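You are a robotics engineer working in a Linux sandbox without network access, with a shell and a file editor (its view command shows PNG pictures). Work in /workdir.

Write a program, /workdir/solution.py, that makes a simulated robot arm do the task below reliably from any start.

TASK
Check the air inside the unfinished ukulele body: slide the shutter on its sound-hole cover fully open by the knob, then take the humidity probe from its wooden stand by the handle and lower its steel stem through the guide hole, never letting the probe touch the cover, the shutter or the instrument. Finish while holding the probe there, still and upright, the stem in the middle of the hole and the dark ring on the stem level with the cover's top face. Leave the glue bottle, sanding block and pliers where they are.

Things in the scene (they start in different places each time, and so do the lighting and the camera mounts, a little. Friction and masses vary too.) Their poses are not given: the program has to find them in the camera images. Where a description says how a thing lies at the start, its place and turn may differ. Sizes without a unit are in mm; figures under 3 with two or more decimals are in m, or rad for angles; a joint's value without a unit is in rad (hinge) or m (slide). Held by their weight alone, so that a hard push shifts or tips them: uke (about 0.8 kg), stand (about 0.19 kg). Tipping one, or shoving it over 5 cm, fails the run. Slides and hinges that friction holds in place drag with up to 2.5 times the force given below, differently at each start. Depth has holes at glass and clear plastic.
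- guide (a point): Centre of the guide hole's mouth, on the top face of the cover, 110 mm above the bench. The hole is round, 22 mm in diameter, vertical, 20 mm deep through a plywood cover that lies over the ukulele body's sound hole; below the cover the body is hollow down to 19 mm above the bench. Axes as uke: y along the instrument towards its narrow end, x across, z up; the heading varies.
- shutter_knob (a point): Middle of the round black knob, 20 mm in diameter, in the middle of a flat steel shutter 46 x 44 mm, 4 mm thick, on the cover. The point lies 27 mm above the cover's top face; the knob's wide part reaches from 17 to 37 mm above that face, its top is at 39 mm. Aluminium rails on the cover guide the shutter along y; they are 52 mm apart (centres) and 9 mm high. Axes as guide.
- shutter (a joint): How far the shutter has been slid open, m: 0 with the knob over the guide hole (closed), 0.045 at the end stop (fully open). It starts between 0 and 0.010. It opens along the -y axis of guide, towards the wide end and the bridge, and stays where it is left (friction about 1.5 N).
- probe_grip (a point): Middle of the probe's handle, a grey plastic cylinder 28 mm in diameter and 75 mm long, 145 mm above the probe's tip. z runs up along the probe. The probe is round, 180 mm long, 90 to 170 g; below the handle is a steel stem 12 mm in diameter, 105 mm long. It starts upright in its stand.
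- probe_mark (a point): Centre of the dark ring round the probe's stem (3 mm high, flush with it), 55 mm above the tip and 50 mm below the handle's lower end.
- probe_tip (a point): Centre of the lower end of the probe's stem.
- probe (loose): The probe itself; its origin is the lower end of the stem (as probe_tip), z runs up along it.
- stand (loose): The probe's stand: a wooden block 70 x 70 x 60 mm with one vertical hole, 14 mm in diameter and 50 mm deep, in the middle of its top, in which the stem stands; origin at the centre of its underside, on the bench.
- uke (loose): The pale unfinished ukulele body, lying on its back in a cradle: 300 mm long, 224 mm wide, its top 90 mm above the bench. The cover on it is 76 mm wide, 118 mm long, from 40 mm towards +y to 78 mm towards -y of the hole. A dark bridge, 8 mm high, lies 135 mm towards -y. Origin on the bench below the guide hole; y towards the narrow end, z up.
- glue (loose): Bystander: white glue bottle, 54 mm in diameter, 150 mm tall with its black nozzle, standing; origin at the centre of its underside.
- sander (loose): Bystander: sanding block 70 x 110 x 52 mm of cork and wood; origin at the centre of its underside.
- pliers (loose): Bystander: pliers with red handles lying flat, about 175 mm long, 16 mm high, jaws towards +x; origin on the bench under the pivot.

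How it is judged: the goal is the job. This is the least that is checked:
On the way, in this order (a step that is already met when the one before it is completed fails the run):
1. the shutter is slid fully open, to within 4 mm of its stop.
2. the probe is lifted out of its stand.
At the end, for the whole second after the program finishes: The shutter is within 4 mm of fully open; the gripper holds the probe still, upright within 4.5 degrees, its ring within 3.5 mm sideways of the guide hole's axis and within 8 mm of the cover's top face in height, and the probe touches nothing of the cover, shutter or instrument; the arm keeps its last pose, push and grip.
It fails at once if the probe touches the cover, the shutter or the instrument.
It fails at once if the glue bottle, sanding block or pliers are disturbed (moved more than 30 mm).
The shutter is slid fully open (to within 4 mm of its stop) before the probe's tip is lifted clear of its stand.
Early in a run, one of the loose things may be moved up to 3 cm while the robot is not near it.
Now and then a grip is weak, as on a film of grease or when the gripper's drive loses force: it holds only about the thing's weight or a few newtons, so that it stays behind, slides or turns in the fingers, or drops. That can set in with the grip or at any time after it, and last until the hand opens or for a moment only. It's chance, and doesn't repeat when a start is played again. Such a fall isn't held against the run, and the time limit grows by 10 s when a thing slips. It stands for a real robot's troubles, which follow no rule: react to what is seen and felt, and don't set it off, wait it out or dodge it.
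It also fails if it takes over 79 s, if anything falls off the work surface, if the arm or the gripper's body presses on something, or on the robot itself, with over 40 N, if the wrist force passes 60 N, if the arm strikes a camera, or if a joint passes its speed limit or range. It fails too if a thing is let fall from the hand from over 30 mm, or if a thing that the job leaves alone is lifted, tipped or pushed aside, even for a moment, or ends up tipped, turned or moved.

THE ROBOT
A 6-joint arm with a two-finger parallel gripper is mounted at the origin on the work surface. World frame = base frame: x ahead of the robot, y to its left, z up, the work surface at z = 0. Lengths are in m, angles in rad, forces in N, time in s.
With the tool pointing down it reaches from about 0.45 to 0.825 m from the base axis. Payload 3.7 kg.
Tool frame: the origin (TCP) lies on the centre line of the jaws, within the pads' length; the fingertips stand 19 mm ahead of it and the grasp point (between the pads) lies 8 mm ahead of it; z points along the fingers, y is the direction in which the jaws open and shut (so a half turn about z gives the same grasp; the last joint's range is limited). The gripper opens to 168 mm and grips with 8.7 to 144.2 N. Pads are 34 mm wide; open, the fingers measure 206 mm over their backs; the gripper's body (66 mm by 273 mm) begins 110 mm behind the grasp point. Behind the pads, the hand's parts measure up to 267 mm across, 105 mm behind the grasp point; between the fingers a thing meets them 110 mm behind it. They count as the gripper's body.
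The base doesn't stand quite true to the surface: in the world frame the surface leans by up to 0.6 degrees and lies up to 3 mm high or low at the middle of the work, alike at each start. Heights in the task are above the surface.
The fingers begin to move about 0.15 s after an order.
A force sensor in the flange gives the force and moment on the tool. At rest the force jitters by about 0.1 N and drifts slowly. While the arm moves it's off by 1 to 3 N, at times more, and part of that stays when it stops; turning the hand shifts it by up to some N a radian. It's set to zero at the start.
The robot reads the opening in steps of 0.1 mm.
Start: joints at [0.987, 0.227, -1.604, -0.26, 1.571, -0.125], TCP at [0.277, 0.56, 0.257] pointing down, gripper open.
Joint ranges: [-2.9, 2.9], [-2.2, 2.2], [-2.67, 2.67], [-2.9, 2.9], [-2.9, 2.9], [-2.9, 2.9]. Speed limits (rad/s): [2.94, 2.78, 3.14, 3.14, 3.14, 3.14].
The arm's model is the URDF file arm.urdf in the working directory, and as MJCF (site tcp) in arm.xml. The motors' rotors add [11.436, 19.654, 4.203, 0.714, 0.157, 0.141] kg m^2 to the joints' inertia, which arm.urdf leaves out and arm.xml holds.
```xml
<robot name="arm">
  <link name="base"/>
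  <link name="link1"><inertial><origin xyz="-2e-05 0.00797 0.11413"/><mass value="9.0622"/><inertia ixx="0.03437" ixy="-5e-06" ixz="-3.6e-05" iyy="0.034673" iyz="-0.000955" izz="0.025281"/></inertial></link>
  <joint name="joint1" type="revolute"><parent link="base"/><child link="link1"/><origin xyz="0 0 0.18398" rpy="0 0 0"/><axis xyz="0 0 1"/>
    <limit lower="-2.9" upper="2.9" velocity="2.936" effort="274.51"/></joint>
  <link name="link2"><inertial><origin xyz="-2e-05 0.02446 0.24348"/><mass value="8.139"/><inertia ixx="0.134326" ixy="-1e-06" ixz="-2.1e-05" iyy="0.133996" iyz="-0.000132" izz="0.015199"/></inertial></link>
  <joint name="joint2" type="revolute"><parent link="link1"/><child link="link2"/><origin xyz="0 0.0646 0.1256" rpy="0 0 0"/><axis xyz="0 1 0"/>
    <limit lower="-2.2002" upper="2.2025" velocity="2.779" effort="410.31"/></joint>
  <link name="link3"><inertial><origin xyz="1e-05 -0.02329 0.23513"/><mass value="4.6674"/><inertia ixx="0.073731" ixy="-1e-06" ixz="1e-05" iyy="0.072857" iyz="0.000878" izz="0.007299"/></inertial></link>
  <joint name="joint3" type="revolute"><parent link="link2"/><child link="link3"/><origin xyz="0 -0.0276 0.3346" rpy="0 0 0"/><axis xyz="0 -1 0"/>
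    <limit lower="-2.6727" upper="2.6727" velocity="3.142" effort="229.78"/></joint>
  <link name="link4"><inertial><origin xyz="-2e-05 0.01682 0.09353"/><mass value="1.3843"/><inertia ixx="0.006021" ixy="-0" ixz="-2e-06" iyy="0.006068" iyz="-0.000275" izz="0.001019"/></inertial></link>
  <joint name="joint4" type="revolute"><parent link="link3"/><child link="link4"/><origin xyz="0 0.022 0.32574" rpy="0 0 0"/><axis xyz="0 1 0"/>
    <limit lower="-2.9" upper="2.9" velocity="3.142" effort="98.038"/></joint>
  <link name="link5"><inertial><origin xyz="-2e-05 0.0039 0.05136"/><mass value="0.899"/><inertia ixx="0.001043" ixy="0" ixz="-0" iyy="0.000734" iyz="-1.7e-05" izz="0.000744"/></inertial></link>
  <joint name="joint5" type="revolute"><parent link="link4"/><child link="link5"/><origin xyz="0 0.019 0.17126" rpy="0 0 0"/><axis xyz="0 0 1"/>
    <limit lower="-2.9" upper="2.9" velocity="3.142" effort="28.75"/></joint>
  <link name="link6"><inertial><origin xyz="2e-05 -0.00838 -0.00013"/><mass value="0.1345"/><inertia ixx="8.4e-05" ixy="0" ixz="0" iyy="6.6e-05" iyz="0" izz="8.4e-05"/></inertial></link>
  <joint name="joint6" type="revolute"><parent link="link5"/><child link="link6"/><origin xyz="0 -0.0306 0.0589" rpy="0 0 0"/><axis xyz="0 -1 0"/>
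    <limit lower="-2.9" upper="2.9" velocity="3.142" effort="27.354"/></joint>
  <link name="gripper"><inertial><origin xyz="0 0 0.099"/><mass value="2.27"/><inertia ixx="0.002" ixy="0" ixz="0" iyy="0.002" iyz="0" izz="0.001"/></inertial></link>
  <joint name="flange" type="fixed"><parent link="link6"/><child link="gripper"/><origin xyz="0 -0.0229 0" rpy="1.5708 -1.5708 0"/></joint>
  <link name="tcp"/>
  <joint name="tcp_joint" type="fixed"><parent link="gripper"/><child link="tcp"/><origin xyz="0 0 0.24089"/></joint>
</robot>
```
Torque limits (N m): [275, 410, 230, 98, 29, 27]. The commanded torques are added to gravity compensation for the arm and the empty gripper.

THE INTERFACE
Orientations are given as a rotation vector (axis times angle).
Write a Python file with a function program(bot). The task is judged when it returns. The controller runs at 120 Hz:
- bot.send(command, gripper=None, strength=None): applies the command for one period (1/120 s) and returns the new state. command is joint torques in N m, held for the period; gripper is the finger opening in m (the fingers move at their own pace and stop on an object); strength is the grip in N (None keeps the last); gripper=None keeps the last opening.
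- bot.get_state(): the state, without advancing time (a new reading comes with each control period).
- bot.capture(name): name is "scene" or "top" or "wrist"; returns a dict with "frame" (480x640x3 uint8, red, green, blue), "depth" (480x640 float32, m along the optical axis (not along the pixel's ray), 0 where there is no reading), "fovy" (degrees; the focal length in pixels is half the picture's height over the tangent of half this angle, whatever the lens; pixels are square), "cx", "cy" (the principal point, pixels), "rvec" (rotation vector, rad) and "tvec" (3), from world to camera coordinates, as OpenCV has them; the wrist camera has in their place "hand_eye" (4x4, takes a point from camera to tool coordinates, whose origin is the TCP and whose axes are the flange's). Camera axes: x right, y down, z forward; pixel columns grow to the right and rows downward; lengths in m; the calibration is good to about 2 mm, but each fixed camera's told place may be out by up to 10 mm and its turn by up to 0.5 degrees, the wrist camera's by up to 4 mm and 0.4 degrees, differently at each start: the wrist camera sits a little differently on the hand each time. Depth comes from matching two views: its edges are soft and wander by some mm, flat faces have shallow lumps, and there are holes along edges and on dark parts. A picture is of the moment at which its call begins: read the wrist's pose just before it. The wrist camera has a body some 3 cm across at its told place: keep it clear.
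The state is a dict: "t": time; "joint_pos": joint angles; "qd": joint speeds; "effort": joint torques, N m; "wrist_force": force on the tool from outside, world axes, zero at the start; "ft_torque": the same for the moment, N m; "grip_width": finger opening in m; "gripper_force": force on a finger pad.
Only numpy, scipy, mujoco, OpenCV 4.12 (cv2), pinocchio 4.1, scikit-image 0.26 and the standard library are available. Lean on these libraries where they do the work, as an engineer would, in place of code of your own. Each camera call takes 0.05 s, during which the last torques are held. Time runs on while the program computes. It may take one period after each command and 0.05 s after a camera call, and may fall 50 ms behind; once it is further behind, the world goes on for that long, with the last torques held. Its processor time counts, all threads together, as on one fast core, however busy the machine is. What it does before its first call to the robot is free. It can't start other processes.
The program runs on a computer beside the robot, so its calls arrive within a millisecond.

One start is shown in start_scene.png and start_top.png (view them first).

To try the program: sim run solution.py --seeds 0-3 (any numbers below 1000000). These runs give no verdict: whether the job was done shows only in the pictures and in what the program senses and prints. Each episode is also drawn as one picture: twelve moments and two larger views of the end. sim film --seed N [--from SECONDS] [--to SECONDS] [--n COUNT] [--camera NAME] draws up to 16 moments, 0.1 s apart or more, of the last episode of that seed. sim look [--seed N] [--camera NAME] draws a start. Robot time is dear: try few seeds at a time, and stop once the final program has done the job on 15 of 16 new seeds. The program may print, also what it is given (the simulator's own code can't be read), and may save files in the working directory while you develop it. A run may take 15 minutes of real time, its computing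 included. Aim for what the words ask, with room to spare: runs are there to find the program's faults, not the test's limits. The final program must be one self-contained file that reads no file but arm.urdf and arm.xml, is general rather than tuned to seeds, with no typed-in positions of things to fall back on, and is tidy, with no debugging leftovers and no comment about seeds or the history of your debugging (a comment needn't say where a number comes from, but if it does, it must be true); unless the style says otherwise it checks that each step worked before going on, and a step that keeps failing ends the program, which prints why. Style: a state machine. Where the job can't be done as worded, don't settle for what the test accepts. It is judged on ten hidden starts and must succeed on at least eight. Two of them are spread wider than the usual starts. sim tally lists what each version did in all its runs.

View /workdir/start_scene.png

View /workdir/start_top.png

```bash
cd /workdir; ls -la; cat arm.xml; sim --help; nproc; python -V
```

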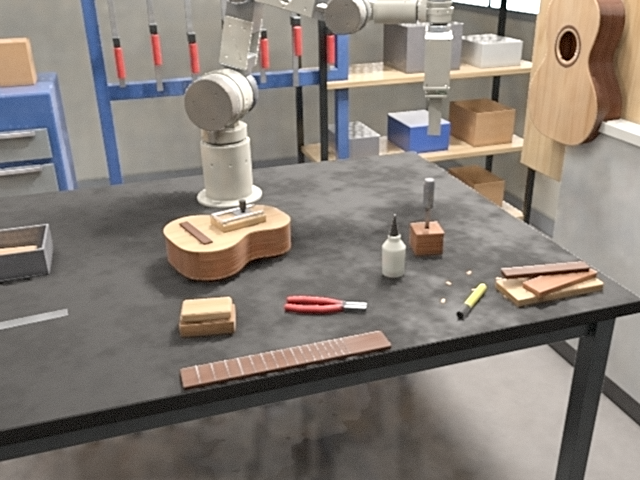

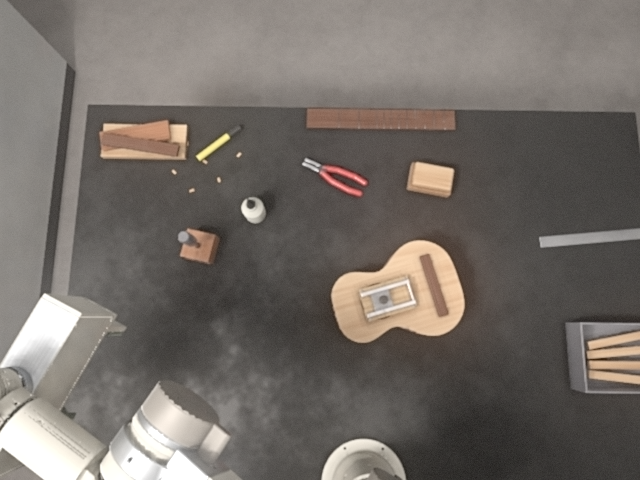

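```text
total 844
drwxr-xr-x  3 agent agent   4096 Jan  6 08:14 .
drwxr-xr-x 23 root  root    4096 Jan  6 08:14 ..
-rw-r--r--  1 agent agent   3055 Jan  1  1970 arm.urdf
-rw-r--r--  1 agent agent   2089 Jan  1  1970 arm.xml
drwxr-xr-x  2 agent agent   4096 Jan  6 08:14 pics
-rw-r--r--  1 agent agent 448859 Jan  1  1970 start_scene.png
-rw-r--r--  1 agent agent 391442 Jan  1  1970 start_top.png
<mujoco model="arm">
  <compiler angle="radian" eulerseq="XYZ"/>
  <worldbody>
    <body name="link1" pos="0 0 0.18398" euler="0 0 0">
      <joint name="joint1" axis="0 0 1" range="-2.9 2.9" armature="11.4"/>
      <inertial pos="-2e-05 0.00797 0.11413" mass="9.0622" fullinertia="0.03437 0.034673 0.025281 -5e-06 -3.6e-05 -0.000955"/>
      <body name="link2" pos="0 0.0646 0.1256" euler="0 0 0">
        <joint name="joint2" axis="0 1 0" range="-2.2002 2.2025" armature="19.7"/>
        <inertial pos="-2e-05 0.02446 0.24348" mass="8.139" fullinertia="0.134326 0.133996 0.015199 -1e-06 -2.1e-05 -0.000132"/>
        <body name="link3" pos="0 -0.0276 0.3346" euler="0 0 0">
          <joint name="joint3" axis="0 -1 0" range="-2.6727 2.6727" armature="4.2"/>
          <inertial pos="1e-05 -0.02329 0.23513" mass="4.6674" fullinertia="0.073731 0.072857 0.007299 -1e-06 1e-05 0.000878"/>
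          <body name="link4" pos="0 0.022 0.32574" euler="0 0 0">
            <joint name="joint4" axis="0 1 0" range="-2.9 2.9" armature="0.714"/>
            <inertial pos="-2e-05 0.01682 0.09353" mass="1.3843" fullinertia="0.006021 0.006068 0.001019 -0 -2e-06 -0.000275"/>
            <body name="link5" pos="0 0.019 0.17126" euler="0 0 0">
              <joint name="joint5" axis="0 0 1" range="-2.9 2.9" armature="0.157"/>
              <inertial pos="-2e-05 0.0039 0.05136" mass="0.899" fullinertia="0.001043 0.000734 0.000744 0 -0 -1.7e-05"/>
              <body name="link6" pos="0 -0.0306 0.0589" euler="0 0 0">
                <joint name="joint6" axis="0 -1 0" range="-2.9 2.9" armature="0.141"/>
                <inertial pos="2e-05 -0.00838 -0.00013" mass="0.1345" fullinertia="8.4e-05 6.6e-05 8.4e-05 0 0 0"/>
                <body name="gripper" pos="0 -0.0229 0" euler="1.5708 -1.5708 0">
                  <inertial pos="0 0 0.099" mass="2.27" diaginertia="0.002 0.002 0.001"/>
                  <site name="tcp" pos="0 0 0.24089"/>
                </body>
              </body>
            </body>
          </body>
        </body>
      </body>
    </body>
  </worldbody>
</mujoco>usage: sim [-h] {run,look,film,tally} ...

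positional arguments:
  {run,look,film,tally}

options:
  -h, --help            show this help message and exit
4
Python 3.13.15
```

```bash
cd /workdir; sim run --help; sim look --help; sim film --help; sim tally; for s in 1 2 3 4 5 6; do sim look --seed $s --camera top; done; sim look --seed 1 --camera wrist; ls pics
```

```text
usage: sim run [-h] [--seeds SEEDS] [--film] program

positional arguments:
  program

options:
  -h, --help     show this help message and exit
  --seeds SEEDS
  --film
usage: sim look [-h] [--seed SEED] [--camera CAMERA]

options:
  -h, --help       show this help message and exit
  --seed SEED
  --camera CAMERA
usage: sim film [-h] [--seed SEED] [--from START] [--to STOP] [--n N]
                [--camera CAMERA]

options:
  -h, --help       show this help message and exit
  --seed SEED
  --from START
  --to STOP
  --n N
  --camera CAMERA
no runs yet
picture: /workdir/pics/look_1.png
picture: /workdir/pics/look_2.png
picture: /workdir/pics/look_3.png
picture: /workdir/pics/look_4.png
picture: /workdir/pics/look_5.png
picture: /workdir/pics/look_6.png
picture: /workdir/pics/look_7.png
look_1.png
look_2.png
look_3.png
look_4.png
look_5.png
look_6.png
look_7.png
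```

```bash
cd /workdir; python -c "
import cv2,numpy as np
im=[cv2.imread(f'pics/look_{i}.png') for i in range(1,7)]
print(im[0].shape)
cv2.imwrite('m.png',np.vstack([np.hstack(im[:3]),np.hstack(im[3:])]))"
```

View /workdir/m.png

View /workdir/pics/look_7.png

```text
(480, 640, 3)
```

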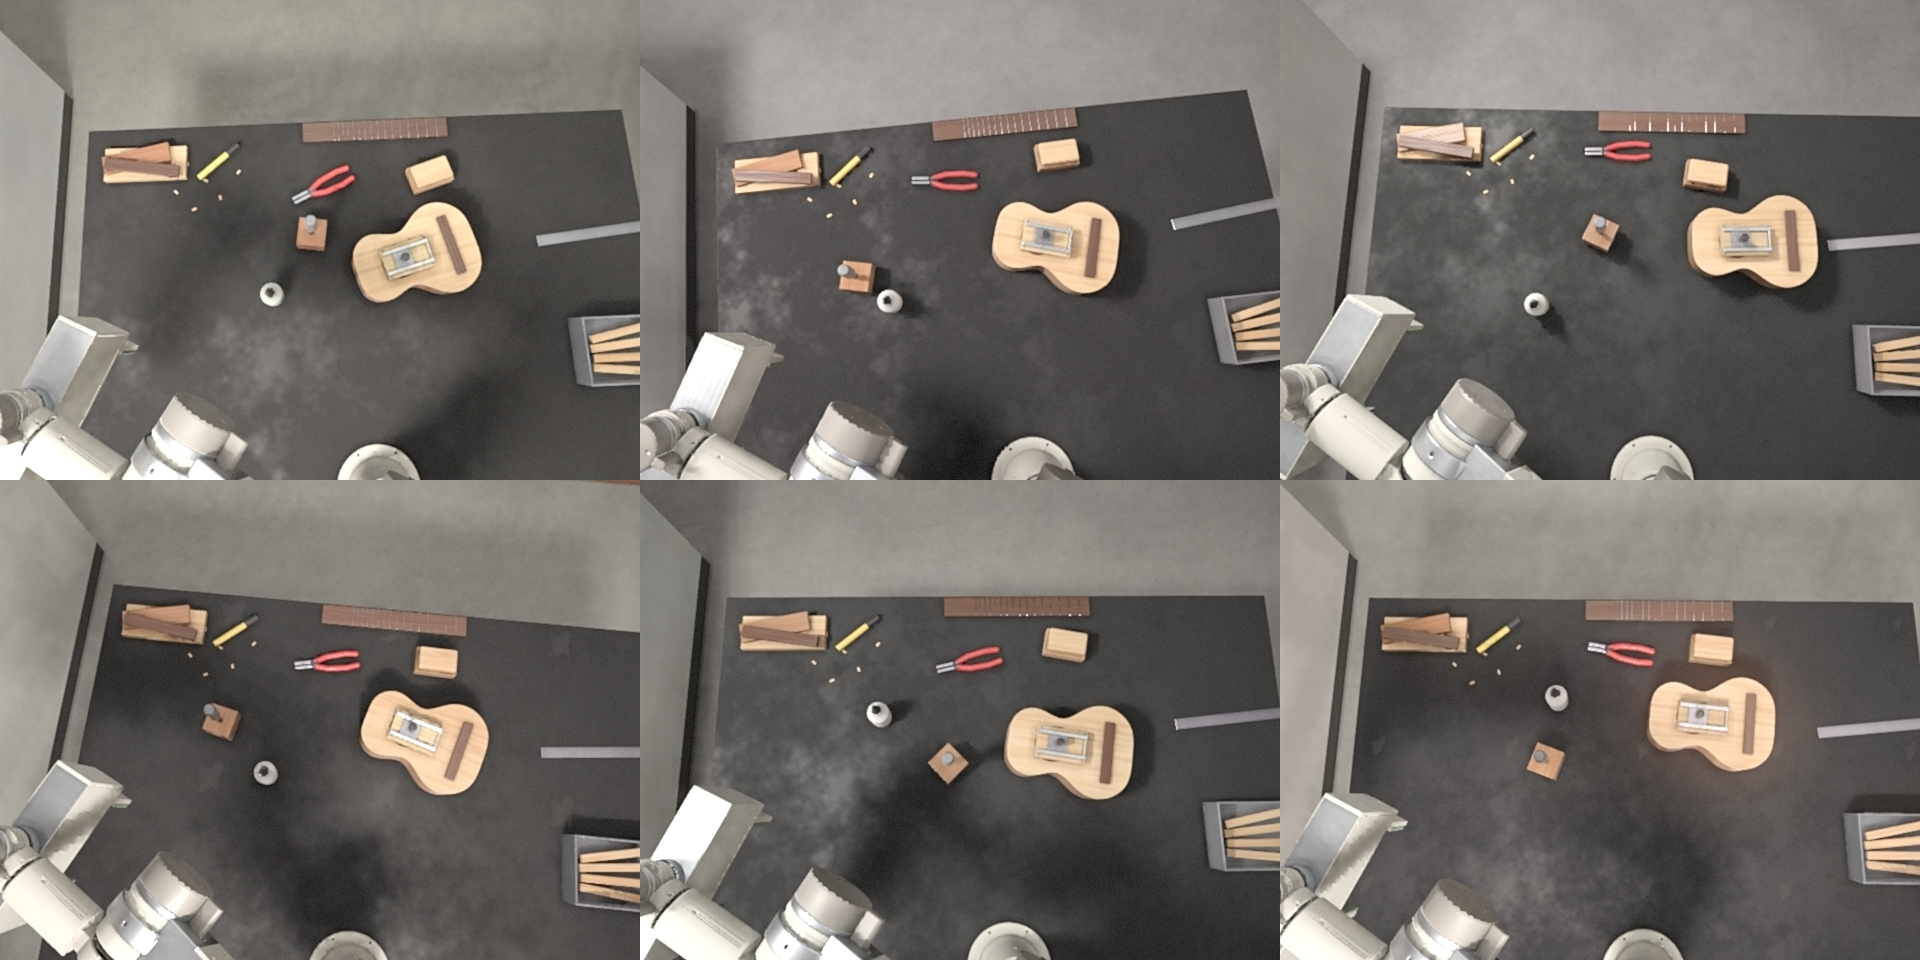

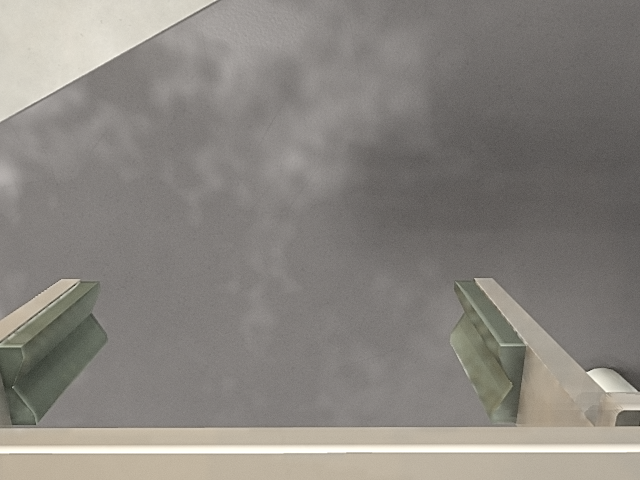

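```bash
cd /workdir; mkdir -p d; cat > g0.py <<'E'
import pickle, numpy as np, time
def program(bot):
    s=bot.get_state(); print(s)
    out={n:bot.capture(n) for n in ('top','scene','wrist')}
    out['s']=s
    for n in ('top','scene','wrist'): print(n,{k:v for k,v in out[n].items() if k not in('frame','depth')})
    print(bot.get_state())
    pickle.dump(out,open('d/s%d.pkl'%int(time.time()*1000),'wb'))
E
sim run g0.py --seeds 0; ls d pics
```

```text
seed 0: ran (1.45 s)
  peaks (forces smoothed over 0.04 s; joint_speed as a share of its limit): {'wrist_N': 0.05, 'joint_speed': 0.0}
  printed:
    {'t': 0.0, 'joint_pos': array([ 0.98689819,  0.22722651, -1.60495441, -0.25951801,  1.57079898,
           -0.12510366]), 'qd': array([ 4.25561118e-04, -2.45711732e-04, -8.59892733e-04, -3.56507697e-04,
           -7.08322615e-04, -2.68779730e-05]), 'effort': array([ 3.83799342e-02, -4.45052562e+01,  3.36820311e+01, -8.83561810e+00,
            2.56786822e-03,  8.99098125e-03]), 'wrist_force': array([0., 0., 0.]), 'ft_torque': array([-4.89134793e-05, -6.88228280e-04,  4.16316444e-04]), 'gripper_force': 0.0, 'grip_width': 0.168}
    top {'fovy': 52.98720012330736, 'cx': 318.9883570304035, 'cy': 231.04627603478912, 'rvec': array([ 2.11270841, -2.13247813,  0.21821004]), 'tvec': array([0.1159461 , 0.62056688, 1.13475306])}
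    scene {'fovy': 40.69479421506576, 'cx': 324.85238133188335, 'cy': 237.68063376466202, 'rvec': array([ 1.68508906,  1.23129719, -0.79621942]), 'tvec': array([-0.30419442, -0.11284883,  2.0442039 ])}
    wrist {'fovy': 51.80181943884786, 'cx': 323.746220508214, 'cy': 241.72090556202787, 'hand_eye': array([[ 7.50161571e-04, -9.57239034e-01, -2.89297197e-01,
             1.00090226e-01],
           [ 9.99999366e-01,  9.61015707e-04, -5.86803653e-04,
             2.02460993e-02],
           [ 8.39730513e-04, -2.89296573e-01,  9.57239149e-01,
            -2.01417089e-01],
           [ 0.00000000e+00,  0.00000000e+00,  0.00000000e+00,
             1.00000000e+00]])}
    {'t': 0.15, 'joint_pos': array([ 0.98690051,  0.2272255 , -1.60495843, -0.25951852,  1.5708008 ,
           -0.12509889]), 'qd': array([ 5.91559378e-04, -4.61827593e-07,  1.33871481e-04, -5.49798140e-04,
           -2.29109233e-05, -7.59078819e-05]), 'effort': array([ 9.35130008e-03, -4.45546754e+01,  3.36175292e+01, -8.65596927e+00,
            1.07179778e-02,  8.83495546e-03]), 'wrist_force': array([-0.05096976,  0.11314065, -0.08210346]), 'ft_torque': array([-0.00798577,  0.00319031, -0.00090431]), 'gripper_force': 0.0, 'grip_width': 0.168}
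1 run
d:
s1799223382024.pkl

pics:
look_1.png
look_2.png
look_3.png
look_4.png
look_5.png
look_6.png
look_7.png
```

```bash
cd /workdir; cat > v.py <<'E'
import pickle,glob,cv2,numpy as np
def dv(d,lo=None,hi=None):
    m=d>0
    lo=lo if lo is not None else np.percentile(d[m],1); hi=hi if hi is not None else np.percentile(d[m],99)
    c=cv2.applyColorMap((np.clip((d-lo)/(hi-lo),0,1)*255).astype(np.uint8),cv2.COLORMAP_TURBO); c[~m]=0; return c
def cloud(c,T=None):
    f=240/np.tan(np.radians(c['fovy'])/2); v,u=np.mgrid[:480,:640]; d=c['depth']
    P=np.dstack([(u-c['cx'])/f*d,(v-c['cy'])/f*d,d])
    if 'rvec' in c:
        R=cv2.Rodrigues(np.array(c['rvec']))[0]; return (P-c['tvec'])@R
    M=c['hand_eye'] if T is None else T@c['hand_eye']
    return P@M[:3,:3].T+M[:3,3]
E
python -c "
from v import *
o=pickle.load(open(glob.glob('d/s*')[0],'rb'))
r=[]
for n in ('top','scene','wrist'):
    c=o[n];P=cloud(c)
    if n!='wrist':
        R=cv2.Rodrigues(c['rvec'])[0];print(-R.T@c['tvec'])
        z=dv(np.where(c['depth']>0,P[...,2]+1,0),.98,1.2)
    else: z=dv(c['depth'])
    r.append(np.vstack([c['frame'][...,::-1],z]))
cv2.imwrite('m.png',np.hstack(r))
for uv in [(480,300),(490,340),(480,370),(500,400),(60,330),(40,380),(320,440)]: print(uv,P[uv[1],uv[0]])
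import mujoco
m=mujoco.MjModel.from_xml_path('arm.xml');d=mujoco.MjData(m);d.qpos[:]=o['s']['joint_pos'];mujoco.mj_forward(m,d);print(d.site_xpos,d.site_xmat.reshape(3,3),d.xpos)
"
```

View /workdir/m.png

```text
[0.38916745 0.12213042 1.23281958]
[ 1.91267388 -0.29086665  0.73560446]
(480, 300) [ 0.01430502  0.08762103 -0.00433672]
(490, 340) [-0.00093989  0.09105421 -0.0117458 ]
(480, 370) [-0.01188413  0.08603622 -0.01759106]
(500, 400) [-0.01013408  0.08619312 -0.04135175]
(60, 330) [ 0.01129231 -0.08269602 -0.02695019]
(40, 380) [-0.00374975 -0.08673731 -0.03830051]
(320, 440) [ 0.03134909  0.01945172 -0.11554032]
[[0.27652974 0.55999806 0.25658279]] [[ 4.42869914e-01  8.96585283e-01 -1.03451432e-03]
 [ 8.96583967e-01 -4.42871058e-01 -1.55423540e-03]
 [-1.85166103e-03 -2.39204859e-04 -9.99998257e-01]] [[ 0.          0.          0.        ]
 [ 0.          0.          0.18398   ]
 [-0.05389707  0.03561271  0.30958   ]
 [ 0.01068425  0.08328626  0.63557909]
 [ 0.16580372  0.3579546   0.55140189]
 [ 0.24436376  0.51131433  0.55108222]
 [ 0.27680256  0.56040808  0.52037233]
 [ 0.27677895  0.56037246  0.49747237]]
```

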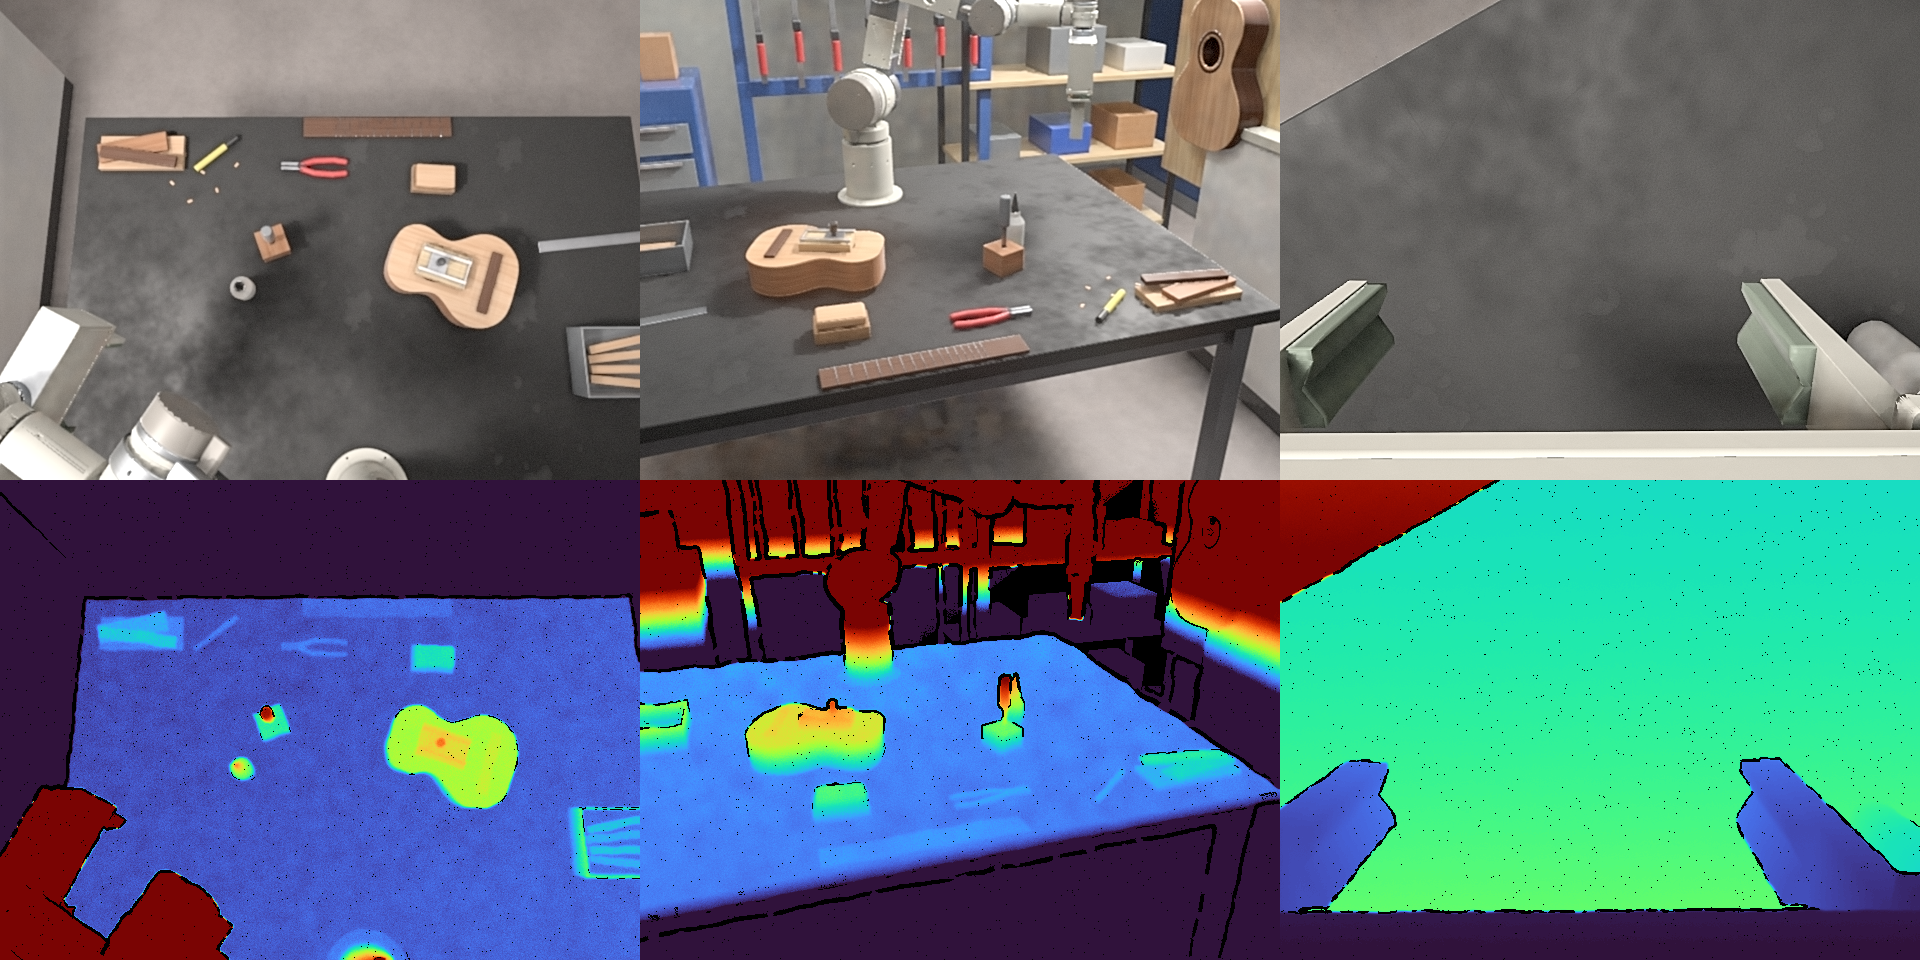

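```bash
cd /workdir; cat > base.py <<'E'
import cv2, mujoco, numpy as np, pickle, time
from scipy import ndimage
from scipy.spatial.transform import Rotation
DT=1/120
LOG=[]
def down(yaw):
    c,s=np.cos(yaw),np.sin(yaw)
    return np.array([[c,s,0],[s,-c,0],[0,0,-1.]])
class Arm:
    def __init__(s,bot):
        s.m=mujoco.MjModel.from_xml_path('arm.xml'); s.m.opt.gravity[:]=0; s.d=mujoco.MjData(s.m)
        s.bot=bot; s.st=bot.get_state(); s.q=s.st['joint_pos'].copy(); s.I=np.zeros(6); s.w=None; s.f=None
        s.M=np.zeros((6,6))
    def fk(s,q):
        s.d.qpos[:]=q; mujoco.mj_kinematics(s.m,s.d); T=np.eye(4); T[:3,:3]=s.d.site_xmat[0].reshape(3,3); T[:3,3]=s.d.site_xpos[0]; return T
    def ik(s,p,R,q):
        q=q.copy(); J=np.zeros((6,6))
        for _ in range(50):
            T=s.fk(q); e=np.r_[p-T[:3,3],cv2.Rodrigues(R@T[:3,:3].T)[0].ravel()]
            if np.abs(e).max()<2e-5: break
            mujoco.mj_comPos(s.m,s.d); mujoco.mj_jacSite(s.m,s.d,J[:3],J[3:],0)
            dq=np.linalg.solve(J,e); q+=dq*min(1,.4/np.abs(dq).max())
        return q
    def tick(s,q,qd=np.zeros(6),qdd=np.zeros(6)):
        s.q=q; W=np.array([22,22,22,26,30,30.])
        e=q-s.st['joint_pos']; ed=qd-s.st['qd']
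        s.d.qpos[:]=s.st['joint_pos']; s.d.qvel[:]=qd; mujoco.mj_forward(s.m,s.d); mujoco.mj_fullM(s.m,s.M,s.d.qM) if hasattr(s.d,'qM') else mujoco.mj_fullM(s.m,s.d,s.M)
        s.I+=s.M@(W**2*e)*5*DT
        tau=s.M@(qdd+W**2*e+1.6*W*ed)+s.d.qfrc_bias+s.I
        LOG.append(np.r_[s.st['t'],q,qd,s.st['joint_pos'],s.st['qd'],tau,tau-s.M@qdd-s.d.qfrc_bias,s.st['wrist_force'],s.st['ft_torque'],s.st['grip_width'],s.st['gripper_force']])
        s.st=s.bot.send(tau,s.w,s.f)
    def hold(s,t):
        for _ in range(int(t/DT)): s.tick(s.q)
    def move(s,p,yaw,T):
        T0=s.fk(s.q); p0=T0[:3,3]; y0=np.arctan2(T0[1,0],T0[0,0]); n=int(T/DT); Q=[s.q]
        y0+=2*np.pi*round((s.q[0]-s.q[5]-y0)/2/np.pi)
        for i in range(1,21):
            u=i/20; Q.append(s.ik(p0+u*(np.array(p)-p0),down(y0+u*(yaw-y0)),Q[-1]))
        from scipy.interpolate import CubicSpline
        cs=CubicSpline(np.linspace(0,1,21),Q); u=np.linspace(0,1,n+1); u=10*u**3-15*u**4+6*u**5
        Q=cs(u); V=np.gradient(Q,DT,axis=0); A=np.gradient(V,DT,axis=0)
        for i in range(n+1): s.tick(Q[i],V[i],A[i])
    def snap(s,name):
        s.st=s.bot.get_state(); T=s.fk(s.st['joint_pos']); c=s.bot.capture(name); c['T']=T; c['st']=s.st; s.st=s.bot.get_state(); return c
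def cloud(c):
    f=240/np.tan(np.radians(c['fovy'])/2); v,u=np.mgrid[:480,:640]; d=c['depth']
    P=np.dstack([(u-c['cx'])/f*d,(v-c['cy'])/f*d,d])
    if 'rvec' in c:
        R=cv2.Rodrigues(np.array(c['rvec']))[0]; return (P-c['tvec'])@R
    M=c['T']@c['hand_eye']
    return P@M[:3,:3].T+M[:3,3]
E
cat base.py > g1.py; cat >> g1.py <<'E'
import scipy.interpolate
def program(bot):
    a=Arm(bot); out={}
    c=out['top']=a.snap('top'); out['scene']=a.snap('scene'); P=cloud(c); ok=(c['depth']>0)&(P[...,0]>.3)&(P[...,0]<.9)&(abs(P[...,1])<.48)
    z=P[...,2]-np.median(P[ok][:,2])
    def big(m):
        l,n=ndimage.label(m); return l==1+np.argmax(np.bincount(l.ravel())[1:])
    u=big(ok&(z>.07)&(z<.17)); cov=P[big(u&(z>.102))]; k=P[big(u&(z>.135))].mean(0); pr=P[big(ok&(z>.175)&(z<.21))].mean(0)
    y=np.linalg.svd(cov[:,:2]-cov[:,:2].mean(0),full_matrices=False)[2][0]; y*=np.sign(y@(k-P[u].mean(0))[:2]); y=np.r_[y,0]
    h=np.arctan2(y[1],y[0]); print(k,h,pr)
    a.w=.168
    a.move([k[0],k[1],.26],h,2.5); a.hold(.5); out['k0']=a.snap('wrist')
    a.move([k[0],k[1],.19],h,1); a.hold(.5); out['k1']=a.snap('wrist')
    a.move([k[0],k[1],.19],h-np.pi,2.5); a.hold(.5); out['k2']=a.snap('wrist')
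    a.w=.06
    a.move([k[0],k[1],.19],h-np.pi/2,1.5); a.hold(.5); out['k3']=a.snap('wrist')
    a.move([k[0],k[1],.26],h-np.pi/2,.7)
    a.move([pr[0],pr[1],.25],0.3,2); a.hold(.5); out['p0']=a.snap('wrist')
    a.w=0; a.f=30; a.hold(1.5); out['p1']=a.snap('wrist'); print(a.st)
    out['log']=np.array(LOG); pickle.dump(out,open('d/g1.pkl','wb'))
E
sim run g1.py --seeds 0
python -c "
from v import *
o=pickle.load(open('d/g1.pkl','rb'))
r=[o[n]['frame'][...,::-1] for n in ('k0','k1','k2','k3','p0','p1')]
cv2.imwrite('m.png',np.vstack([np.hstack(r[:3]),np.hstack(r[3:])]))"; python -c "import matplotlib"
```

View /workdir/m.png

```text
seed 0: stopped at 0.10 s: the program stopped with an error, or used up its computing time (0.1 s)
  peaks (forces smoothed over 0.04 s; joint_speed as a share of its limit): {'wrist_N': 0.04, 'joint_speed': 0.0}
  printed:
    Traceback (most recent call last):
      File "/workdir/g1.py", line 63, in program
        a.move([k[0],k[1],.26],h,2.5); a.hold(.5); out['k0']=a.snap('wrist')
        ~~~~~~^^^^^^^^^^^^^^^^^^^^^^^
      File "/workdir/g1.py", line 42, in move
        for i in range(n+1): s.tick(Q[i],V[i],A[i])
                             ~~~~~~^^^^^^^^^^^^^^^^
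      File "/workdir/g1.py", line 27, in tick
        s.d.qpos[:]=s.st['joint_pos']; s.d.qvel[:]=qd; mujoco.mj_forward(s.m,s.d); mujoco.mj_fullM(s.m,s.M,s.d.qM) if hasattr(s.d,'qM') else mujoco.mj_fullM(s.m,s.d,s.M)
                                                                                   ~~~~~~~~~~~~~~~^^^^^^^^^^^^^^^^
    TypeError: mj_fullM(): incompatible function arguments. The following argument types are supported:
        1. (m: mujoco._structs.MjModel, d: mujoco._structs.MjData, dst: typing.Annotated[numpy.typing.NDArray[numpy.float64], "[m, n]", "flags.writeable", "flags.c_contiguous"]) -> None
    
    Invoked with: <mujoco._structs.MjModel object at 0x7f899df95bb0>, array([[0., 0., 0., 0., 0., 0.],
           [0., 0., 0., 0., 0., 0.],
           [0., 0., 0., 0., 0., 0.],
           [0., 0., 0., 0., 0., 0.],
           [0., 0., 0., 0., 0., 0.],
           [0., 0., 0., 0., 0., 0.]]), array([ 1.36546047e+01,  2.28976825e+01, -2.49704935e-01,  5.88870071e+00,
           -1.61125262e+00, -6.14517103e-02,  9.60235426e-01, -5.53315220e-01,
            5.05876858e-01,  2.72642497e-02,  2.12837726e-01,  3.41342684e-06,
           -8.26799665e-06,  9.42087533e-06,  2.15683364e-01,  1.42066002e-01,
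            7.05487336e-07, -1.43714114e-07,  2.52931394e-07,  1.73114234e-07,
           -1.05507196e-03])
    [ 0.53046081 -0.16484379  0.1451885 ] 1.2030156092584674 [0.59386571 0.2287215  0.18757016]
1 run
Traceback (most recent call last):
  File "<string>", line 3, in <module>
    o=pickle.load(open('d/g1.pkl','rb'))
                  ~~~~^^^^^^^^^^^^^^^^^
FileNotFoundError: [Errno 2] No such file or directory: 'd/g1.pkl'
Traceback (most recent call last):
  File "<string>", line 1, in <module>
    import matplotlib
ModuleNotFoundError: No module named 'matplotlib'
```

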